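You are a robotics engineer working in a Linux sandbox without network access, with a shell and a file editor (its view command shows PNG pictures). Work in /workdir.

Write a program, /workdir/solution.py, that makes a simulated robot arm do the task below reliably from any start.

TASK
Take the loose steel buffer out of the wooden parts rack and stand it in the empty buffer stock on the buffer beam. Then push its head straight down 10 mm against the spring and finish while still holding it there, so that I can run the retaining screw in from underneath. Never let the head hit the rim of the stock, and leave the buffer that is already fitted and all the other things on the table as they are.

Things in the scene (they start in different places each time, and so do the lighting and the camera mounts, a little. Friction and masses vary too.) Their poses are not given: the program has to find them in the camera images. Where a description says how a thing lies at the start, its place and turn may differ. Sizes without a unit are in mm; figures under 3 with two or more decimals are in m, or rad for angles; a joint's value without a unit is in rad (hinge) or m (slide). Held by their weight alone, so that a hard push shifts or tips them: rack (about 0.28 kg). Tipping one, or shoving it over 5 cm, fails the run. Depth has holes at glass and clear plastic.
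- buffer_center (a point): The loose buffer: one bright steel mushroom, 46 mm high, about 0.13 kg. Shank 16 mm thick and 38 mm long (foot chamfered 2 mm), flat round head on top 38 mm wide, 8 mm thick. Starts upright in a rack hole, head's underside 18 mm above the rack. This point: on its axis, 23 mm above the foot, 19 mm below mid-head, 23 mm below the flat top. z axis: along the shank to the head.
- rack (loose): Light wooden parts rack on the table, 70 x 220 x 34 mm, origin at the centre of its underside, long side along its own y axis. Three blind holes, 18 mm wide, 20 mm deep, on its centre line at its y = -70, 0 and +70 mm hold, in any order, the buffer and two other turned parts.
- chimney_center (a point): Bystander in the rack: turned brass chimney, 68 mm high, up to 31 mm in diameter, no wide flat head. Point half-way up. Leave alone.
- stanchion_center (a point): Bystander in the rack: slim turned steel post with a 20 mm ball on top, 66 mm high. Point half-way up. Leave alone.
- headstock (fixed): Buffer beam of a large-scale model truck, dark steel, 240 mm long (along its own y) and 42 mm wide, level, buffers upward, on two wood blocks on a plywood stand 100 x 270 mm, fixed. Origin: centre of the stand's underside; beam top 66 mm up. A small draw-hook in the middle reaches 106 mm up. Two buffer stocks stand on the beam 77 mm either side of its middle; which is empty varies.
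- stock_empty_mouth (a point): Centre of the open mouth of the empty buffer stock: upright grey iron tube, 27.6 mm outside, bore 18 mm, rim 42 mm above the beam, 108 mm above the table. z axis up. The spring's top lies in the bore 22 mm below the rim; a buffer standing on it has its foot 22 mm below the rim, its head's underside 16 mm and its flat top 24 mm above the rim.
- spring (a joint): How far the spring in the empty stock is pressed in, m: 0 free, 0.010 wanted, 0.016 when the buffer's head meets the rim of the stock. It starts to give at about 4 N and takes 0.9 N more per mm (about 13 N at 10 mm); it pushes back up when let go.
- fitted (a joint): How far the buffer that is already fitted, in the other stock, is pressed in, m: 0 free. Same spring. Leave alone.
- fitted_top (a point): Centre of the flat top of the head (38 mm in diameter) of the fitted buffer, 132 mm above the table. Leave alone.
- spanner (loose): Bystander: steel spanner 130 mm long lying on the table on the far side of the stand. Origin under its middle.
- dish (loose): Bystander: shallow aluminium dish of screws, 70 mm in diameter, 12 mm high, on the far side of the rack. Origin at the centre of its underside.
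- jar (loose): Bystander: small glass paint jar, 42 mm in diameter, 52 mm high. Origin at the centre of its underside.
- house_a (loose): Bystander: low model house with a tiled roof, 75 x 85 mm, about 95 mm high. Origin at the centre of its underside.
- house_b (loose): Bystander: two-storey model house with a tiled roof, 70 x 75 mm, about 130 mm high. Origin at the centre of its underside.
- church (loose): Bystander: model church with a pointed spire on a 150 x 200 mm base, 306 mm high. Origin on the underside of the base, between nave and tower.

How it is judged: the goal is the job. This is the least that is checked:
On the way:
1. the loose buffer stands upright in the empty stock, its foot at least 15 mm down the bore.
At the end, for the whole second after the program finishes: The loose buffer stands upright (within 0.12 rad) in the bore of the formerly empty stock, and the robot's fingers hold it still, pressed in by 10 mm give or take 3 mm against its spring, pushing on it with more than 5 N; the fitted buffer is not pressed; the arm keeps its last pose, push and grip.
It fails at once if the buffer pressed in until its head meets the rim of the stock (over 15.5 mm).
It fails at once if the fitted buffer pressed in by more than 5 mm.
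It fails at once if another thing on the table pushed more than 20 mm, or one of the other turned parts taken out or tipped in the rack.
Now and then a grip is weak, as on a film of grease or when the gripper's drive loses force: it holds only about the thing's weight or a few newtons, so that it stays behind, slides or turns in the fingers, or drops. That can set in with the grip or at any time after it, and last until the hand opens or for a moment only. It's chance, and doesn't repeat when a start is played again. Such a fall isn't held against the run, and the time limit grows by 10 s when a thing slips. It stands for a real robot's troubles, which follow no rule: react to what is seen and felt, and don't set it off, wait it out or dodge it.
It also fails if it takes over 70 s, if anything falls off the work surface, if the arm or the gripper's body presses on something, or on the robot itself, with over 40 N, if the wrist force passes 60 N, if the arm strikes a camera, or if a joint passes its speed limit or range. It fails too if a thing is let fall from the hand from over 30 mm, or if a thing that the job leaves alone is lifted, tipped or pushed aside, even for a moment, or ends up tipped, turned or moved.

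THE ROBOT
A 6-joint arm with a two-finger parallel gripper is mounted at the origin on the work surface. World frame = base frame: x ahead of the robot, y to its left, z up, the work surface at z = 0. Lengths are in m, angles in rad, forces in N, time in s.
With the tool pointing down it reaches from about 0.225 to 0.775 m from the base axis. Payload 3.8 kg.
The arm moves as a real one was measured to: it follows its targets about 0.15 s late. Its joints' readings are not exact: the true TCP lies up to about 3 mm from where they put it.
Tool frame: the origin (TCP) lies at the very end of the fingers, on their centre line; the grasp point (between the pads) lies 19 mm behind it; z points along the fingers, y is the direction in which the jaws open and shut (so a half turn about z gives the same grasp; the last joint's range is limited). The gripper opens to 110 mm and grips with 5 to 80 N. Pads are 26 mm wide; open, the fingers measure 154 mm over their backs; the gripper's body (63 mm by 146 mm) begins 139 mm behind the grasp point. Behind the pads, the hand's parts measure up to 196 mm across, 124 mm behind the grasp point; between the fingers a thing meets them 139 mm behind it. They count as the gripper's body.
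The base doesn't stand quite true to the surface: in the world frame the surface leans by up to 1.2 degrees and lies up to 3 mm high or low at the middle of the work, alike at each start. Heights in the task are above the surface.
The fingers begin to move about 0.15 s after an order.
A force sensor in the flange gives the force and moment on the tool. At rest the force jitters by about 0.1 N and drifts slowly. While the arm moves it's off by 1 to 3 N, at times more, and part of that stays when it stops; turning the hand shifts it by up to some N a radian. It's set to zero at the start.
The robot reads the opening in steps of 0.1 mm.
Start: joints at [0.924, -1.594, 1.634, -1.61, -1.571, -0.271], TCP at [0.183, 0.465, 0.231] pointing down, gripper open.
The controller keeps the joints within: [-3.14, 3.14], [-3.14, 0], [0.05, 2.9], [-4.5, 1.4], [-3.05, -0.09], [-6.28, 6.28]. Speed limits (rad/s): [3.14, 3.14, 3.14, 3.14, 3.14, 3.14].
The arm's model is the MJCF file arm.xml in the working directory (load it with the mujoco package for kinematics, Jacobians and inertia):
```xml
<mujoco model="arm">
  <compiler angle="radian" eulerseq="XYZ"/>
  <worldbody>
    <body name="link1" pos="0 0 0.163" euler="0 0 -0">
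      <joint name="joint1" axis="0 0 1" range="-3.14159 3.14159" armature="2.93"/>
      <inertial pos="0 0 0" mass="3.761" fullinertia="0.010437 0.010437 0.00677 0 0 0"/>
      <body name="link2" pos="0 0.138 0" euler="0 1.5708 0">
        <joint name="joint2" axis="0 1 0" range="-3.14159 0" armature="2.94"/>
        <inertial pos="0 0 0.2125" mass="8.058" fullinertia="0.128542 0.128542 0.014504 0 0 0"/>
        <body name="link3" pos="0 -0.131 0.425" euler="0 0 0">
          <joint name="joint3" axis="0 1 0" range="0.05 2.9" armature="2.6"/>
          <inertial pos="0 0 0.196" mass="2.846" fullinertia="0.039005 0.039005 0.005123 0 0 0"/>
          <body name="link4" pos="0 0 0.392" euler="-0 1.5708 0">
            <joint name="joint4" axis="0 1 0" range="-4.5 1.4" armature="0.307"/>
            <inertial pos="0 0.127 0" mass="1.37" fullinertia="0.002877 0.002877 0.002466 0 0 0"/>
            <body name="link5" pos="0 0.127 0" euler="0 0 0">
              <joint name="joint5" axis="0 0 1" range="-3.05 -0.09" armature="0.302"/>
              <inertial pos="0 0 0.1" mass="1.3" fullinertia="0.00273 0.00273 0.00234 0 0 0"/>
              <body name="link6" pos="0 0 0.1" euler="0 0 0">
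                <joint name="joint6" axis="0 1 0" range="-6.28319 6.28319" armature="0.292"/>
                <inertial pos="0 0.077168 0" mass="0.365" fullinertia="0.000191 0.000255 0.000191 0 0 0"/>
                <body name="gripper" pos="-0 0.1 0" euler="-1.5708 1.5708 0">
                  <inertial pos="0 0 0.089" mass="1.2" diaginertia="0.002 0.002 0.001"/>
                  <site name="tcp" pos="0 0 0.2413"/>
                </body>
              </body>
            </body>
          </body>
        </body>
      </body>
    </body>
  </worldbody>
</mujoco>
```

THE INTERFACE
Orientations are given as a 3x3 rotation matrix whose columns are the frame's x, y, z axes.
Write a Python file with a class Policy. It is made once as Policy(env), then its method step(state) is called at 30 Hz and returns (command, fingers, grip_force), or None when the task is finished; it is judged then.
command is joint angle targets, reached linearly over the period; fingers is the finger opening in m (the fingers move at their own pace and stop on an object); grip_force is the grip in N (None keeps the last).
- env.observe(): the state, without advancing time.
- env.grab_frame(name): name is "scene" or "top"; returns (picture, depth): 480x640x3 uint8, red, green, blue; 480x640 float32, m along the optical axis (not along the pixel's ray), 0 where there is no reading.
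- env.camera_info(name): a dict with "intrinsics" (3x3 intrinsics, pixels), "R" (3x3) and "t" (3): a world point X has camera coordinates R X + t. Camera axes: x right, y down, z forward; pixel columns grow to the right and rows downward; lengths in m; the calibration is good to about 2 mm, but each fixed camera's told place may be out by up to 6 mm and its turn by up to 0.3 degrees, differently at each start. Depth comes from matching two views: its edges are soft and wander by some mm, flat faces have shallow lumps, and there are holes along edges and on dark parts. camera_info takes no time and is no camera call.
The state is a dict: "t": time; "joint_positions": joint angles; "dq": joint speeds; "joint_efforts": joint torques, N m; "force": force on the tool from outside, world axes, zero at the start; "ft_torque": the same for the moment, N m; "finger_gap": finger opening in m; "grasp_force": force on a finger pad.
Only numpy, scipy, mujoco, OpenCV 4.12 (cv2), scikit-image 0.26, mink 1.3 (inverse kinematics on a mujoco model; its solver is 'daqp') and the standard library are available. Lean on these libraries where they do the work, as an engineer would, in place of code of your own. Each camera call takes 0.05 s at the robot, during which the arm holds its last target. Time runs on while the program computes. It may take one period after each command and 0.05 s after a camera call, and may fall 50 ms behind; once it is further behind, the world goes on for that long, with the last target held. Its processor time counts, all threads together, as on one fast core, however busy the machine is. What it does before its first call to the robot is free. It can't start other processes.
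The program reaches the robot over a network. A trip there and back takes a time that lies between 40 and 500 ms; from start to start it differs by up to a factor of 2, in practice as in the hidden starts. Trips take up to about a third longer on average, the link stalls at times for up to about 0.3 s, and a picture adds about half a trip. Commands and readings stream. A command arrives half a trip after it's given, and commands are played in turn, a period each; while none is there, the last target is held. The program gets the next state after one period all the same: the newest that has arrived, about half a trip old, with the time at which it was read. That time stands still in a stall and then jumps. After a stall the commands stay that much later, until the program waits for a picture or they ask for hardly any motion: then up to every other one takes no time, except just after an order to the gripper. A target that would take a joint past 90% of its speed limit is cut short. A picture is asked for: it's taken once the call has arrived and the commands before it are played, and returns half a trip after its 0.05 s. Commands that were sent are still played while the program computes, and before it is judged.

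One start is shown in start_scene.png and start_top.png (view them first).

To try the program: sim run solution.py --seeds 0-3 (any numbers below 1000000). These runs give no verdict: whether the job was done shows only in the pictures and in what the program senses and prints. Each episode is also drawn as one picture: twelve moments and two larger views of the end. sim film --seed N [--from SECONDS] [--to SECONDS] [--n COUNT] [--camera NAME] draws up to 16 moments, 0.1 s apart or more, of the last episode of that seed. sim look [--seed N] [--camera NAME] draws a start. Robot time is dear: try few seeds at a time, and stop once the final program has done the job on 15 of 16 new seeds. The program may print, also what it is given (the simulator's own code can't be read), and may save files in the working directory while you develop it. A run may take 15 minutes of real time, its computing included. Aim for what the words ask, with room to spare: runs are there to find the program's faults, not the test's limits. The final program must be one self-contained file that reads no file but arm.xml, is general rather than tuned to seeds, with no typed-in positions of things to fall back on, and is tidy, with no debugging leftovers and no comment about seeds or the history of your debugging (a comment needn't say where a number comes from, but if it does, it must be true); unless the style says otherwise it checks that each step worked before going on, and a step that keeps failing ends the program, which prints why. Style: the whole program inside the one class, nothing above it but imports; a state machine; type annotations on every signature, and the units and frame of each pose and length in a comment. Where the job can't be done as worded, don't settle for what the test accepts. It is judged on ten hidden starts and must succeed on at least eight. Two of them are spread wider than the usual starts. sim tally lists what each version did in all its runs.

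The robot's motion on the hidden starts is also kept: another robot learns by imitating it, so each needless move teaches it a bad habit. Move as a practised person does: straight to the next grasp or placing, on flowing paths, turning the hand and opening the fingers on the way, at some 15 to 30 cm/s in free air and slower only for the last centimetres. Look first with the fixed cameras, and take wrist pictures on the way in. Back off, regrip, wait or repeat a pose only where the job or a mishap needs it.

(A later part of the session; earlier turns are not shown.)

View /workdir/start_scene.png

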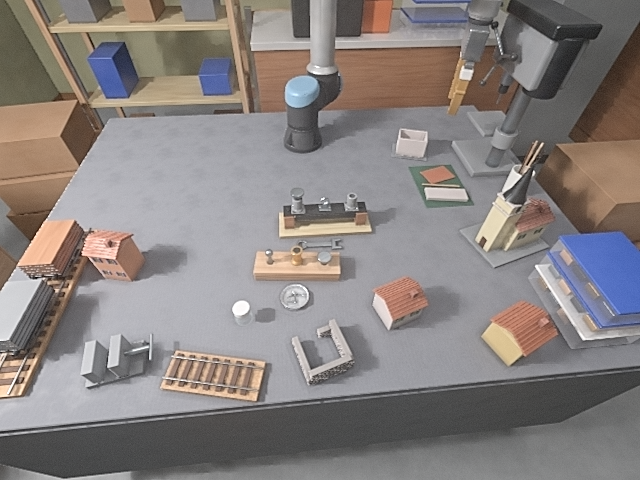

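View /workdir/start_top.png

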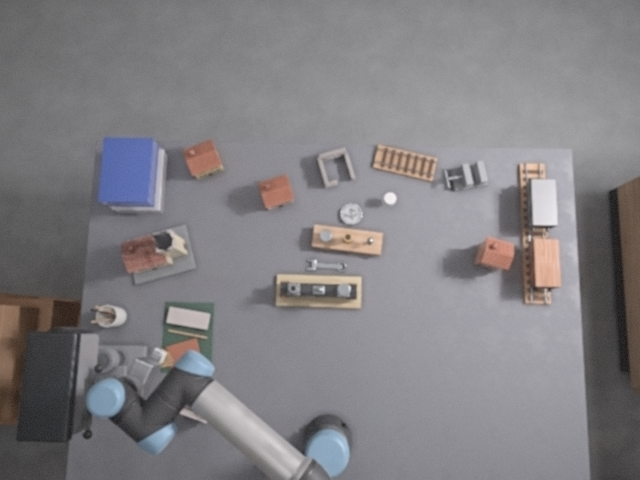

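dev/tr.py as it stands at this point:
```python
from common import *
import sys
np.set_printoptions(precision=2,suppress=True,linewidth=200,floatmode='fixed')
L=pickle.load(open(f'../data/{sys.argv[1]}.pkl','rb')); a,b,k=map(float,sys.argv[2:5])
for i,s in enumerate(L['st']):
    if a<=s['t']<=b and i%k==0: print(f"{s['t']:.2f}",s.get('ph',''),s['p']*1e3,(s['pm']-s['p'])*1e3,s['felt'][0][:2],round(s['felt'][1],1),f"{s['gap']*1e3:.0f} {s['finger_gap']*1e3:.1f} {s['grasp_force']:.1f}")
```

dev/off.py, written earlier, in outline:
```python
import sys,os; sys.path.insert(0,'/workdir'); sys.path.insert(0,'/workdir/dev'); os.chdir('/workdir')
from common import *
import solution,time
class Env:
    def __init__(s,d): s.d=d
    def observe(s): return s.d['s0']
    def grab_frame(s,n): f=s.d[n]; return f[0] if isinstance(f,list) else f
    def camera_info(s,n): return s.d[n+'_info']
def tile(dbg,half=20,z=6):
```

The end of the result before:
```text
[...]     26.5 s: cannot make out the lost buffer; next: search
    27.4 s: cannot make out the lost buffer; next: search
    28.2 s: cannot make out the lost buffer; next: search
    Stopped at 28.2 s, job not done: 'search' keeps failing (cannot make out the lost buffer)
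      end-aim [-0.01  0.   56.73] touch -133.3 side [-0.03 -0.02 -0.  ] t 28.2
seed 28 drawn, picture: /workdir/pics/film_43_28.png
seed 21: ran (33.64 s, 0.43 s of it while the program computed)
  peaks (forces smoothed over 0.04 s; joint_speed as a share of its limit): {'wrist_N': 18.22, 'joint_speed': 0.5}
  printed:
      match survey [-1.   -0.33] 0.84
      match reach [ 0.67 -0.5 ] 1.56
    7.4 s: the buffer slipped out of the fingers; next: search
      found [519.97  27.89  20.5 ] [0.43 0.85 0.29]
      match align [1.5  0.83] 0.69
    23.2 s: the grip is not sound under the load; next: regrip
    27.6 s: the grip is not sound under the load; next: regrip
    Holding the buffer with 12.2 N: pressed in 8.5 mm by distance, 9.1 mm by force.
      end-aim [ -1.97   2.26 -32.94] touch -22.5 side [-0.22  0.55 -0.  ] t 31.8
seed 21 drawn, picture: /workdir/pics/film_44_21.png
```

```bash
cd /workdir/dev; echo f28; python tr.py f28 4.9 14 4;python tr.py f28 14 20 8; echo m27; python tr.py m27 12.6 17 3; echo e21; python tr.py e21 21.5 28 5; echo w25; python tr.py w25 12.5 17.3 3; cd ..; python - <<'E'
import sys; sys.path.insert(0,'dev')
from off import *
T=[]
for n in ('f28','m26','m27','e21'):
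    L=pickle.load(open(f'data/{n}.pkl','rb')); T+=[tile(m,24,8) for m in L['m'][2:]]
sheet(T,4)
E
```

View /tmp/a.png

View /workdir/pics/film_43_28.png

```text
f28
5.03 grasp [452.74 -21.17  40.89] [-0.09  0.02  0.58] [0.03 0.09] 0.2 20 53.4 0.0
5.17 carry [452.74 -21.17  41.01] [ 0.10 -0.02  0.08] [-0.12  0.29] 2.9 20 33.1 40.0
5.28 carry [452.74 -21.17  44.27] [ 0.15 -0.02 -3.20] [-0.21  0.38] 3.6 20 33.1 40.0
5.44 carry [452.74 -21.17  52.12] [  0.04  -0.04 -11.03] [ 0.06 -0.17] 0.5 20 35.3 5.0
5.53 retake [452.74 -21.17  53.93] [ -0.18   0.03 -12.10] [ 0.06 -0.22] -1.7 20 35.3 5.0
5.70 retake [452.74 -21.17  49.53] [-0.13  0.06 -0.60] [0.05 0.04] -1.2 20 35.3 5.0
5.83 retake [452.74 -21.17  42.41] [ 0.03 -0.01 10.51] [0.03 0.06] -1.0 20 35.3 5.0
5.95 retake [452.74 -21.17  40.89] [ 0.05 -0.01 10.93] [0.02 0.06] -0.8 20 35.3 5.0
6.06 retake [452.74 -21.17  40.89] [-0.08  0.01  6.34] [0.02 0.07] -1.4 54 35.3 5.0
6.23 retake [452.74 -21.17  40.89] [-0.19  0.02  0.89] [ 0.03 -0.23] -1.1 54 33.1 40.0
6.37 retake [452.74 -21.17  40.89] [-0.04 -0.02  0.14] [0.05 0.04] 0.1 54 42.3 0.0
6.51 grasp [452.74 -21.17  40.89] [-0.00 -0.00  0.02] [0.02 0.05] 0.4 20 53.4 0.0
6.62 grasp [452.74 -21.17  40.89] [0.00 0.00 0.00] [0.01 0.04] 0.4 20 53.9 0.0
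6.76 grasp [452.74 -21.17  40.89] [0.00 0.01 0.00] [0.01 0.05] 0.6 20 49.2 0.0
6.88 carry [452.74 -21.17  41.27] [ 0.05 -0.04 -0.34] [ 0.13 -0.10] 0.6 20 33.1 40.0
7.03 carry [452.74 -21.17  46.11] [ 0.04 -0.02 -5.19] [0.09 0.08] 0.7 20 31.0 22.4
7.17 carry [452.74 -21.17  53.50] [ -0.04  -0.00 -12.45] [ 0.06 -0.04] -0.3 20 34.1 8.0
7.31 retake [452.74 -21.17  53.47] [-0.16  0.08 -9.96] [0.04 0.15] -0.9 20 34.1 7.9
7.43 retake [452.74 -21.17  47.52] [-0.04  0.06  1.88] [0.07 0.20] -0.8 20 34.1 7.9
7.57 retake [452.74 -21.17  41.56] [ 0.15 -0.06 11.14] [ 0.06 -0.12] 0.4 20 33.2 7.9
7.71 retake [452.74 -21.17  40.89] [ 0.19 -0.08  8.37] [0.05 0.16] 1.5 54 34.1 7.9
7.83 retake [452.74 -21.17  40.89] [ 0.06 -0.04  3.07] [0.01 0.06] 0.8 54 34.1 7.9
7.97 retake [452.74 -21.17  40.89] [-0.01  0.00  0.54] [0.02 0.10] 1.8 54 34.1 7.9
8.09 grasp [452.74 -21.17  40.89] [-0.02  0.00  0.11] [0.01 0.08] 0.8 20 49.5 0.0
8.24 grasp [452.74 -21.17  40.89] [-0.00  0.00  0.01] [0.04 0.06] 0.7 20 53.8 0.0
8.37 grasp [452.74 -21.17  40.89] [0.00 0.00 0.00] [0.03 0.03] 0.6 20 53.9 0.0
8.50 grasp [452.74 -21.17  40.89] [ 0.04 -0.04  0.03] [ 0.02 -0.66] 0.8 20 32.1 28.0
8.63 carry [452.74 -21.17  41.82] [ 0.04  0.01 -0.90] [0.08 0.27] 1.0 20 29.0 40.0
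8.76 carry [452.74 -21.17  49.38] [ 0.03  0.01 -8.46] [0.07 0.25] 0.9 20 29.0 40.0
8.89 carry [452.82 -20.90  69.76] [ -0.17  -0.23 -28.64] [ 0.10 -0.05] -1.2 20 29.0 40.0
9.02 carry [455.16 -12.51 100.48] [ -2.69  -8.57 -56.52] [ 0.09 -0.01] -2.6 20 29.0 40.0
9.17 carry [461.27   9.35 129.36] [ -8.82 -30.33 -71.52] [ 0.04 -0.05] -2.4 20 29.0 40.0
9.27 carry [469.48  38.70 150.75] [-16.23 -57.80 -75.30] [-0.06 -0.44] -2.9 20 29.0 40.0
9.43 carry [478.61  71.36 166.24] [-20.23 -74.53 -54.36] [-0.05 -0.49] -0.5 20 29.0 40.0
9.57 carry [488.19 105.62 177.47] [-22.80 -84.30 -40.28] [-0.01 -0.21] -1.3 20 29.0 40.0
9.68 carry [498.00 140.72 185.46] [-25.84 -95.10 -32.32] [ 0.03 -0.08] -2.4 20 29.0 40.0
9.82 carry [507.94 176.28 190.79] [-26.11 -95.89 -22.02] [0.08 0.03] -0.7 20 29.0 40.0
9.93 carry [517.96 212.11 193.72] [ -28.38 -103.89  -16.14] [0.08 0.02] -1.2 20 29.0 40.0
10.08 carry [528.00 248.04 194.30] [-26.81 -98.16  -7.62] [0.09 0.08] -0.8 20 29.0 40.0
10.24 carry [538.03 283.91 192.24] [-25.02 -91.73  -0.18] [0.09 0.10] -1.7 20 29.0 40.0
10.35 carry [547.71 318.53 186.71] [-26.55 -97.23   7.09] [0.10 0.10] -1.4 20 29.0 40.0
10.50 carry [555.28 345.60 177.21] [-22.82 -83.90  16.30] [0.10 0.11] -1.0 20 29.0 40.0
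10.64 carry [558.66 357.69 166.24] [-15.71 -58.39  23.50] [0.20 0.27] -1.0 20 29.0 40.0
10.77 carry [559.00 358.93 161.27] [ -8.01 -30.26  21.55] [0.28 0.60] -1.3 20 29.0 40.0
10.91 align [559.01 358.95 160.89] [-2.41 -8.74 10.87] [0.31 0.75] -2.5 20 29.0 40.0
11.04 align [559.01 358.95 160.89] [-0.71 -1.77  2.91] [0.19 0.31] -1.9 20 29.0 40.0
11.42 insert [559.49 358.68 159.40] [-0.58  0.21  1.30] [0.16 0.07] -1.2 20 29.0 40.0
11.55 insert [561.41 357.62 152.62] [-2.49  1.29  8.06] [0.14 0.07] -0.9 20 29.0 40.0
11.68 insert [562.04 357.26 143.99] [-2.75  1.49 15.83] [0.04 0.10] -0.8 20 29.0 40.0
11.82 insert [562.06 357.25 138.12] [-1.34  0.72 16.53] [ 0.17 -0.03] -0.6 20 29.0 40.0
11.95 insert [562.06 357.25 137.15] [-0.36  0.14 10.04] [-0.00 -0.00] 0.0 20 29.0 40.0
12.07 insert [562.06 357.25 136.08] [-0.21 -0.03  4.94] [-0.07  0.05] 0.2 20 29.0 40.0
12.18 insert [562.06 357.25 135.01] [-0.18 -0.06  3.04] [-0.00  0.03] 0.6 20 29.0 40.0
12.35 insert [562.06 357.25 133.95] [-0.11 -0.04  2.41] [0.00 0.01] 0.0 20 29.0 40.0
12.49 insert [562.06 357.25 132.88] [-0.10 -0.04  2.45] [ 0.00 -0.01] 0.1 20 29.0 40.0
12.62 insert [562.06 357.25 131.81] [-0.10 -0.04  2.51] [-0.02 -0.02] -0.1 20 29.0 40.0
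12.76 insert [562.02 357.26 131.13] [0.10 0.06 2.51] [-0.86  0.06] 5.4 20 29.0 40.0
12.89 insert [561.87 357.30 131.13] [0.45 0.18 2.00] [-1.67  0.10] 10.4 20 29.0 40.0
13.03 insert [561.63 357.36 131.13] [0.83 0.26 1.60] [-2.24  0.09] 14.3 20 29.0 40.1
13.14 insert [561.36 357.42 131.13] [1.03 0.28 1.51] [-2.24  0.16] 15.2 20 29.0 40.1
13.28 insert [561.11 357.50 131.13] [1.11 0.28 1.50] [-2.04  0.36] 15.2 20 29.0 40.1
13.43 insert [560.87 357.58 131.13] [1.10 0.26 1.48] [-1.85  0.46] 15.0 20 29.0 40.1
13.54 back_off [560.78 357.62 131.34] [1.00 0.29 1.26] [-1.69  0.55] 14.5 20 29.0 40.1
13.68 back_off [560.97 357.56 135.70] [ 0.29  0.31 -3.74] [0.02 1.04] 3.4 20 32.2 15.5
13.82 back_off [561.42 357.44 145.45] [ -0.61   0.19 -13.95] [-0.23  0.01] 1.8 20 28.0 40.3
13.94 back_off [561.86 357.31 155.21] [ -1.15   0.18 -21.71] [-0.00 -0.02] -1.5 20 28.0 40.2
14.09 back_off [562.06 357.25 159.56] [ -0.90   0.16 -17.53] [-0.02 -0.04] -0.8 20 28.0 40.2
14.35 insert [562.10 357.26 159.76] [-0.09 -0.03 -0.25] [ 0.00 -0.04] -0.7 20 28.0 40.2
14.88 insert [572.15 359.06 155.72] [-10.13  -1.83   3.84] [-0.04 -0.07] -0.7 20 28.0 40.2
15.15 insert [585.20 361.40 145.26] [-15.91  -2.84  11.52] [-0.11 -0.02] 0.1 20 28.0 40.2
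15.40 insert [585.68 361.49 136.47] [-3.32 -0.61 12.25] [0.22 0.03] 0.1 20 28.0 40.2
15.65 insert [585.68 361.49 134.33] [-0.32 -0.11  3.25] [-0.09  0.02] 0.2 20 28.0 40.2
15.95 insert [585.68 361.49 132.20] [-0.11 -0.04  2.38] [0.00 0.01] -0.3 20 28.0 40.2
16.21 insert [585.68 361.49 130.07] [-0.11 -0.03  2.44] [-0.01  0.01] 0.4 20 28.0 40.2
16.47 insert [585.68 361.49 127.93] [-0.10 -0.04  2.52] [-0.03 -0.03] 0.1 20 28.0 40.2
16.74 press [585.68 361.49 124.93] [-0.10 -0.04  3.32] [-0.05  0.04] 0.2 20 28.0 40.2
17.00 press [585.68 361.49 120.93] [-0.09 -0.04  4.79] [-0.02 -0.02] 0.4 20 28.0 40.2
17.27 press [585.68 361.49 117.10] [-0.09 -0.04  4.61] [-0.01 -0.00] -0.1 20 28.0 40.2
17.55 press [585.68 361.49 113.17] [-0.09 -0.03  5.00] [0.01 0.00] -0.1 20 28.0 40.2
17.81 press [585.68 361.49 109.30] [-0.11 -0.03  5.09] [-0.05  0.04] 0.6 20 28.0 40.2
18.07 press [585.68 361.49 105.44] [-0.10 -0.04  5.22] [-0.04 -0.02] 0.2 20 28.0 40.2
18.33 press [585.68 361.49 102.50] [-0.10 -0.04  4.25] [-0.04 -0.01] 0.4 20 28.0 40.2
18.59 press [585.68 361.49 102.07] [-0.08 -0.03  1.31] [-0.06 -0.02] 0.8 20 28.0 40.6
18.87 press [585.68 361.49 102.07] [-0.02 -0.02  0.04] [-0.16 -0.05] 1.4 20 28.0 41.0
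19.15 press [585.67 361.49 102.07] [-0.02 -0.01 -0.01] [-0.18 -0.10] 1.6 20 28.0 41.0
19.41 press [585.67 361.49 102.07] [-0.01 -0.00 -0.01] [-0.14 -0.07] 1.7 20 28.0 41.0
19.67 regrip [585.67 361.49 102.07] [-0.01 -0.01 -0.02] [-0.16 -0.08] 1.7 20 28.0 41.0
19.94 regrip [585.67 361.49 102.07] [-0.02 -0.01 -0.02] [-0.13 -0.08] 1.6 20 28.0 41.0
m27
12.62 press [ 573.67 -187.52  127.68] [-0.01  0.06  3.89] [-0.62 -0.18] -0.3 20 28.9 40.2
12.70 press [ 573.63 -187.52  126.18] [0.01 0.06 4.53] [-0.61 -0.05] -0.3 20 28.9 40.2
12.80 press [ 573.57 -187.53  124.68] [0.00 0.07 4.71] [-0.66  0.05] 0.0 20 28.9 40.2
12.93 press [ 573.52 -187.53  123.18] [-0.01  0.08  4.38] [-0.67  0.13] 0.4 20 28.8 40.2
13.03 press [ 573.46 -187.54  121.68] [-0.01  0.08  4.39] [-0.72  0.07] 0.2 20 28.8 40.2
13.12 press [ 573.39 -187.55  120.18] [-0.01  0.08  4.39] [-0.78  0.15] 0.2 20 28.8 40.2
13.22 press [ 573.32 -187.54  118.68] [0.01 0.11 4.39] [-0.86  0.37] 0.0 20 28.8 40.2
13.28 press [ 573.24 -187.53  117.19] [0.05 0.10 5.12] [-0.94  0.52] 0.1 20 28.8 40.2
13.40 press [ 573.15 -187.51  116.02] [0.04 0.14 4.39] [-1.08  0.95] 0.3 20 28.8 40.3
13.53 press [ 573.05 -187.46  114.54] [0.03 0.16 4.34] [-1.18  1.22] 0.7 20 28.8 40.3
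13.62 press [ 572.95 -187.39  113.04] [0.10 0.12 4.80] [-1.29  1.48] 0.6 20 28.8 40.3
13.72 press [ 572.83 -187.31  111.54] [0.13 0.09 5.09] [-1.48  1.62] 0.8 20 28.8 40.3
13.79 press [ 572.69 -187.23  110.18] [0.22 0.04 5.60] [-1.72  1.77] 2.3 20 28.8 40.3
13.92 press [ 572.48 -187.10  108.93] [ 0.49 -0.06  5.47] [-2.43  2.71] 6.3 20 28.8 40.4
14.02 press [ 572.24 -186.96  107.60] [ 0.67 -0.13  5.45] [-2.76  3.05] 7.5 20 28.8 40.4
14.10 press [ 571.97 -186.79  106.38] [ 0.86 -0.22  5.54] [-3.08  3.38] 9.2 20 28.8 40.5
14.22 press [ 571.67 -186.61  105.56] [ 1.03 -0.27  4.84] [-3.35  3.71] 10.6 20 28.8 40.4
14.32 press [ 571.37 -186.41  105.08] [ 1.19 -0.35  4.12] [-3.31  3.86] 11.9 20 28.8 40.4
14.40 confirm [ 571.27 -186.35  105.03] [ 1.17 -0.32  3.30] [-3.16  3.87] 12.8 20 28.9 40.4
14.53 confirm [ 571.27 -186.35  105.03] [ 0.98 -0.19  2.13] [-2.73  3.69] 14.4 20 28.9 40.9
14.62 confirm [ 571.27 -186.35  105.03] [ 0.84 -0.10  1.61] [-2.11  3.30] 15.0 20 28.9 41.2
14.72 confirm [ 571.27 -186.35  105.03] [ 0.71 -0.01  1.30] [-1.55  3.03] 15.0 20 28.9 41.0
14.82 confirm [ 571.27 -186.35  105.03] [ 0.68 -0.00  1.24] [-1.42  2.97] 15.3 20 28.9 41.1
14.93 confirm [ 571.27 -186.35  105.03] [0.67 0.00 1.23] [-1.39  2.96] 15.2 20 28.9 41.1
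15.01 regrip [ 571.27 -186.35  105.03] [0.67 0.01 1.23] [-1.39  2.95] 15.1 20 28.9 41.1
15.12 regrip [ 571.27 -186.35  105.03] [0.67 0.01 1.24] [-1.40  2.96] 15.4 20 28.9 41.1
15.22 regrip [ 571.27 -186.35  105.03] [ 0.67 -0.00  1.23] [-1.40  2.96] 15.4 20 28.9 41.1
15.32 regrip [ 571.27 -186.35  105.03] [0.67 0.00 1.22] [-1.38  2.96] 15.1 20 28.9 41.1
15.43 regrip [ 571.27 -186.35  105.03] [0.67 0.01 1.22] [-1.41  2.95] 15.3 20 28.9 41.1
15.52 regrip [ 571.27 -186.35  105.03] [ 0.67 -0.00  1.23] [-1.39  2.95] 15.1 20 28.9 41.1
15.62 regrip [ 571.27 -186.35  105.03] [0.67 0.01 1.22] [-1.39  2.95] 14.9 20 28.9 41.1
15.70 regrip [ 571.27 -186.35  105.41] [0.67 0.01 0.85] [-1.40  2.95] 15.0 20 28.9 41.1
15.80 regrip [ 571.27 -186.35  106.99] [ 0.68  0.00 -0.73] [-1.40  2.93] 15.3 20 28.9 41.1
15.93 regrip [ 571.27 -186.35  108.94] [ 0.66  0.02 -2.62] [-1.02  2.73] 13.6 20 28.9 41.0
16.02 regrip [ 571.27 -186.35  110.90] [ 0.50  0.05 -4.12] [-0.51  1.91] 10.0 20 28.9 40.8
16.12 regrip [ 571.27 -186.35  112.85] [ 0.45 -0.04 -4.70] [-0.35  1.08] 8.5 20 28.9 40.3
16.22 regrip [ 571.27 -186.35  114.81] [ 0.40 -0.12 -5.09] [-0.12  0.32] 7.1 20 28.9 40.3
16.32 regrip [ 571.27 -186.35  116.63] [ 0.34 -0.20 -5.08] [-0.03 -0.24] 6.2 20 28.9 40.3
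16.43 regrip [ 571.27 -186.35  117.39] [ 0.27 -0.20 -3.87] [ 0.03 -0.49] 4.5 20 28.9 40.3
16.52 regrip [ 571.27 -186.35  117.41] [ 0.19 -0.20 -2.28] [ 0.13 -0.69] 3.1 54 28.9 40.2
16.62 regrip [ 571.27 -186.35  117.41] [-0.01 -0.16 -1.08] [ 0.36 -1.25] -0.6 54 28.9 40.1
16.73 regrip [ 571.27 -186.35  117.41] [-0.02 -0.16 -0.39] [ 0.37 -1.24] -0.6 54 28.9 40.1
16.82 regrip [ 571.27 -186.35  117.39] [-0.01 -0.02 -0.12] [-0.00  0.01] 1.2 54 46.0 0.0
16.93 regrip [ 571.27 -186.35  116.63] [ 0.00 -0.01  0.76] [-0.03  0.02] 1.1 54 53.1 0.0
e21
21.50 press [600.21 281.30 120.90] [-0.02  0.00  4.57] [-0.24 -0.25] -0.1 20 32.9 40.0
21.67 press [600.17 281.31 118.40] [-0.04  0.02  4.58] [-0.26  0.20] 0.1 20 32.9 40.0
21.81 press [600.10 281.41 115.90] [ 0.02 -0.00  5.01] [-0.05  0.82] 0.4 20 32.9 40.0
21.99 press [600.04 281.57 113.40] [ 0.10 -0.01  4.95] [0.01 1.52] 1.6 20 32.9 40.0
22.17 press [599.85 281.77 111.17] [ 0.55 -0.13  5.47] [-1.53  1.14] 8.1 20 33.0 40.1
22.33 press [599.51 281.96 109.22] [ 0.99 -0.12  5.53] [-2.51  1.06] 11.6 20 33.0 40.1
22.50 press [599.04 282.18 107.66] [ 1.41 -0.11  5.40] [-2.99  1.16] 14.6 20 33.0 40.1
22.66 confirm [598.94 282.23 107.48] [1.35 0.07 4.13] [-2.96  1.78] 17.5 20 33.0 40.1
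22.82 confirm [598.94 282.23 107.48] [1.11 0.27 3.11] [-2.00  2.02] 19.0 20 33.0 40.0
22.99 confirm [598.94 282.23 107.48] [1.07 0.31 2.95] [-1.77  1.84] 19.2 20 33.0 40.0
23.16 confirm [598.94 282.23 107.48] [1.06 0.32 2.93] [-1.81  1.90] 19.4 20 33.0 40.0
23.33 regrip [598.94 282.23 107.48] [1.07 0.32 2.95] [-1.75  1.81] 19.2 20 33.0 40.0
23.49 regrip [598.94 282.23 107.48] [1.06 0.31 2.94] [-1.71  1.78] 19.2 20 33.0 40.0
23.67 regrip [598.94 282.23 107.48] [1.07 0.31 2.94] [-1.63  1.77] 19.2 20 33.0 40.0
23.82 regrip [598.94 282.23 107.51] [1.06 0.31 2.92] [-1.71  1.80] 19.3 20 33.0 40.0
23.98 regrip [598.94 282.23 109.44] [1.07 0.32 0.99] [-1.84  1.86] 19.4 20 33.0 40.0
24.17 regrip [598.94 282.23 112.70] [ 0.97  0.32 -2.14] [0.12 1.90] 15.4 20 33.0 40.0
24.33 regrip [598.94 282.23 115.97] [ 0.47  0.47 -4.61] [3.46 2.74] 4.4 20 33.0 40.0
24.48 regrip [598.94 282.23 119.23] [ 0.30  0.34 -5.47] [2.36 1.35] 3.4 20 33.0 40.0
24.67 regrip [598.94 282.23 122.49] [ 0.19  0.10 -5.43] [1.22 0.09] 2.7 20 33.0 40.0
24.83 regrip [598.94 282.23 124.42] [-0.06  0.05 -4.86] [ 1.34 -0.42] -1.0 20 32.9 40.0
24.97 regrip [598.94 282.23 124.45] [-0.08 -0.02 -2.37] [ 0.52 -0.71] -0.6 54 33.0 40.0
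25.17 regrip [598.94 282.23 124.45] [-0.08 -0.03 -0.43] [ 0.45 -0.71] -0.6 54 33.0 40.0
25.32 regrip [598.94 282.23 123.81] [-0.00  0.01  0.58] [ 0.47 -0.38] 0.8 54 52.0 0.0
25.50 regrip [598.94 282.23 118.40] [0.01 0.01 6.03] [ 0.38 -0.27] 1.0 54 53.9 0.0
25.64 regrip [598.94 282.23 117.03] [0.04 0.02 6.16] [ 0.03 -0.04] 1.5 20 53.9 0.0
25.81 regrip [598.94 282.23 117.03] [-0.01 -0.03  1.72] [ 0.26 -0.22] 0.9 20 53.9 0.0
25.99 regrip [598.94 282.23 117.03] [-0.01 -0.01  0.13] [ 0.28 -0.23] 1.0 20 47.1 0.0
26.14 press [599.01 282.35 115.56] [0.03 0.12 1.71] [0.96 1.57] 2.2 20 33.0 39.9
26.30 press [599.09 282.48 113.06] [-0.02  0.01  4.16] [0.82 1.38] 2.8 20 33.0 40.0
26.50 press [599.05 282.59 110.65] [ 0.26 -0.04  5.27] [0.15 0.95] 6.0 20 33.0 40.0
26.67 press [598.99 282.72 108.47] [ 0.52 -0.03  5.49] [-0.32  1.16] 9.0 20 33.0 40.1
26.82 press [598.88 282.88 107.05] [ 0.78 -0.06  5.16] [-0.83  1.30] 12.1 20 33.0 40.0
26.99 confirm [598.75 282.99 106.69] [ 0.99 -0.02  3.86] [-1.65  1.37] 15.0 20 33.0 40.0
27.17 confirm [598.75 282.99 106.69] [0.96 0.14 2.81] [-2.10  1.27] 16.9 20 33.0 40.0
27.32 confirm [598.75 282.99 106.69] [0.93 0.18 2.61] [-2.03  1.11] 17.4 20 33.0 40.0
27.50 confirm [598.75 282.99 106.69] [0.93 0.18 2.59] [-2.09  1.10] 17.5 20 33.0 40.0
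27.66 regrip [598.75 282.99 106.69] [0.94 0.18 2.60] [-1.71  0.81] 17.0 20 33.0 40.0
27.83 regrip [598.75 282.99 106.69] [0.94 0.19 2.60] [-2.08  1.04] 17.5 20 33.0 40.0
28.00 regrip [598.75 282.99 106.69] [0.94 0.18 2.60] [-1.81  0.88] 17.2 20 33.0 40.0
w25
12.55 press [529.35 146.50 117.06] [-0.08 -0.00  4.85] [-0.02  0.05] 0.6 20 29.0 39.9
12.63 press [529.35 146.50 115.56] [-0.08 -0.00  5.11] [-0.00  0.02] 0.0 20 29.0 39.9
12.73 press [529.35 146.50 114.06] [-0.08 -0.00  5.11] [-0.02  0.02] 0.4 20 29.0 39.9
12.86 press [529.35 146.50 112.56] [-0.08 -0.00  4.72] [-0.02  0.05] 0.5 20 29.0 39.9
12.95 press [529.35 146.50 111.06] [-0.08 -0.00  4.85] [-0.04  0.04] -0.1 20 29.0 39.9
13.04 press [529.34 146.51 109.56] [-0.04  0.00  5.01] [-0.36  0.01] 4.1 20 29.0 40.1
13.12 press [529.30 146.51 108.15] [ 0.20 -0.00  5.47] [-0.62 -0.03] 4.5 20 29.0 40.2
13.25 press [529.23 146.52 106.74] [ 0.34 -0.01  5.19] [-0.80 -0.08] 6.2 20 29.0 40.3
13.35 press [529.16 146.53 105.45] [ 0.49 -0.02  5.23] [-0.86 -0.09] 7.5 20 29.0 40.3
13.45 press [529.10 146.54 104.66] [0.59 0.02 4.71] [-0.53  0.35] 8.1 20 34.8 5.0
13.54 press [529.06 146.56 104.20] [0.65 0.03 3.96] [-0.57  0.28] 9.1 20 34.8 5.0
13.64 confirm [529.04 146.56 104.18] [ 0.44 -0.00  2.48] [-0.20 -0.02] 0.1 20 34.8 5.0
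13.75 confirm [529.04 146.56 104.18] [ 0.33 -0.02  1.23] [ 0.33 -0.01] 4.8 20 34.8 5.0
13.85 confirm [529.04 146.56 104.18] [ 0.34 -0.01  0.68] [ 0.35 -0.03] 5.0 20 34.8 5.0
13.96 confirm [529.04 146.56 104.18] [ 0.34 -0.00  0.45] [ 0.36 -0.03] 5.1 20 34.8 5.0
14.04 confirm [529.04 146.56 104.18] [0.34 0.00 0.41] [ 0.36 -0.04] 5.4 20 34.8 5.0
14.15 confirm [529.04 146.56 104.18] [ 0.34 -0.01  0.40] [ 0.34 -0.06] 5.0 20 34.8 5.0
14.24 regrip [529.04 146.56 104.18] [ 0.34 -0.01  0.39] [ 0.40 -0.04] 5.1 20 34.8 5.0
14.33 regrip [529.04 146.56 104.18] [ 0.34 -0.01  0.39] [ 0.34 -0.04] 5.3 20 34.8 5.0
14.41 regrip [529.04 146.56 104.18] [ 0.34 -0.01  0.39] [ 0.35 -0.05] 5.1 20 34.8 5.0
14.55 regrip [529.04 146.56 104.18] [0.34 0.00 0.40] [ 0.34 -0.06] 5.6 20 34.8 5.0
14.64 regrip [529.04 146.56 104.18] [ 0.35 -0.01  0.39] [ 0.35 -0.05] 5.4 20 34.8 5.0
14.75 regrip [529.04 146.56 104.18] [ 0.35 -0.01  0.39] [ 0.36 -0.07] 5.2 20 34.8 5.0
14.85 regrip [529.04 146.56 104.18] [ 0.35 -0.01  0.40] [ 0.38 -0.02] 5.5 20 34.8 5.0
14.92 regrip [529.04 146.56 104.40] [0.34 0.00 0.16] [ 0.35 -0.07] 5.1 20 34.8 5.0
15.05 regrip [529.04 146.56 105.16] [ 0.35 -0.01 -0.59] [ 0.35 -0.04] 5.4 20 34.8 5.0
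15.15 regrip [529.04 146.56 105.59] [ 0.34 -0.01 -1.01] [ 0.36 -0.05] 5.2 20 34.8 5.0
15.25 regrip [529.04 146.56 105.61] [ 0.28 -0.00 -0.85] [ 0.33 -0.02] 4.7 54 34.8 5.0
15.31 regrip [529.04 146.56 105.61] [ 0.26  0.00 -0.57] [ 0.33 -0.06] 4.4 54 34.8 5.0
15.45 regrip [529.04 146.56 105.61] [0.27 0.00 0.09] [0.35 0.05] 4.0 54 29.3 40.1
15.55 regrip [529.04 146.56 105.61] [0.25 0.02 0.23] [0.33 0.01] 3.7 54 32.1 8.9
15.65 regrip [529.04 146.56 105.81] [ 0.02 -0.00 -0.18] [ 0.01 -0.01] 0.9 54 50.7 0.0
15.75 regrip [529.04 146.56 107.92] [ 0.00 -0.00 -2.31] [0.03 0.00] 1.1 54 53.6 0.0
15.85 regrip [529.04 146.56 111.75] [ 0.00 -0.00 -6.14] [0.01 0.01] 0.9 54 53.9 0.0
15.96 regrip [529.04 146.56 113.86] [-0.06 -0.00 -8.02] [-0.02 -0.02] 0.4 54 53.9 0.0
16.05 regrip [529.04 146.56 114.07] [-0.08  0.02 -6.86] [-0.01 -0.03] 0.6 20 53.9 0.0
16.15 regrip [529.04 146.56 114.07] [-0.02  0.01 -3.93] [-0.02 -0.02] 0.5 20 53.9 0.0
16.25 regrip [529.04 146.56 114.07] [ 0.06  0.01 -1.41] [-0.00  0.00] 0.8 20 53.9 0.0
16.36 regrip [529.04 146.56 114.07] [ 0.04  0.00 -0.33] [-0.03 -0.02] 0.5 20 53.9 0.0
16.45 regrip [529.04 146.56 114.07] [ 0.04  0.01 -0.09] [0.05 0.10] 0.1 20 37.0 0.4
16.55 press [529.04 146.56 113.07] [0.11 0.01 1.10] [-0.08  0.04] 2.0 20 28.9 41.1
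16.66 press [529.04 146.56 111.60] [0.14 0.01 2.63] [-0.13  0.07] 3.5 20 31.0 18.1
16.75 press [529.04 146.56 110.10] [ 0.08 -0.00  4.01] [ 0.03 -0.09] 1.6 20 34.1 8.1
16.85 press [529.04 146.56 108.60] [ 0.08 -0.01  4.87] [-0.03 -0.06] 1.5 20 34.1 8.0
16.94 regrip [529.04 146.56 108.10] [ 0.07 -0.03  4.28] [-0.05 -0.08] 1.3 20 34.1 8.0
17.04 regrip [529.04 146.56 108.10] [ 0.06 -0.02  2.88] [-0.05 -0.11] 1.6 20 34.1 8.0
17.15 regrip [529.04 146.56 108.10] [ 0.05 -0.03  1.30] [-0.01 -0.08] 1.7 20 34.1 8.0
17.24 regrip [529.04 146.56 108.10] [ 0.02 -0.03  0.44] [ 0.00 -0.11] 1.7 20 34.1 8.0
```

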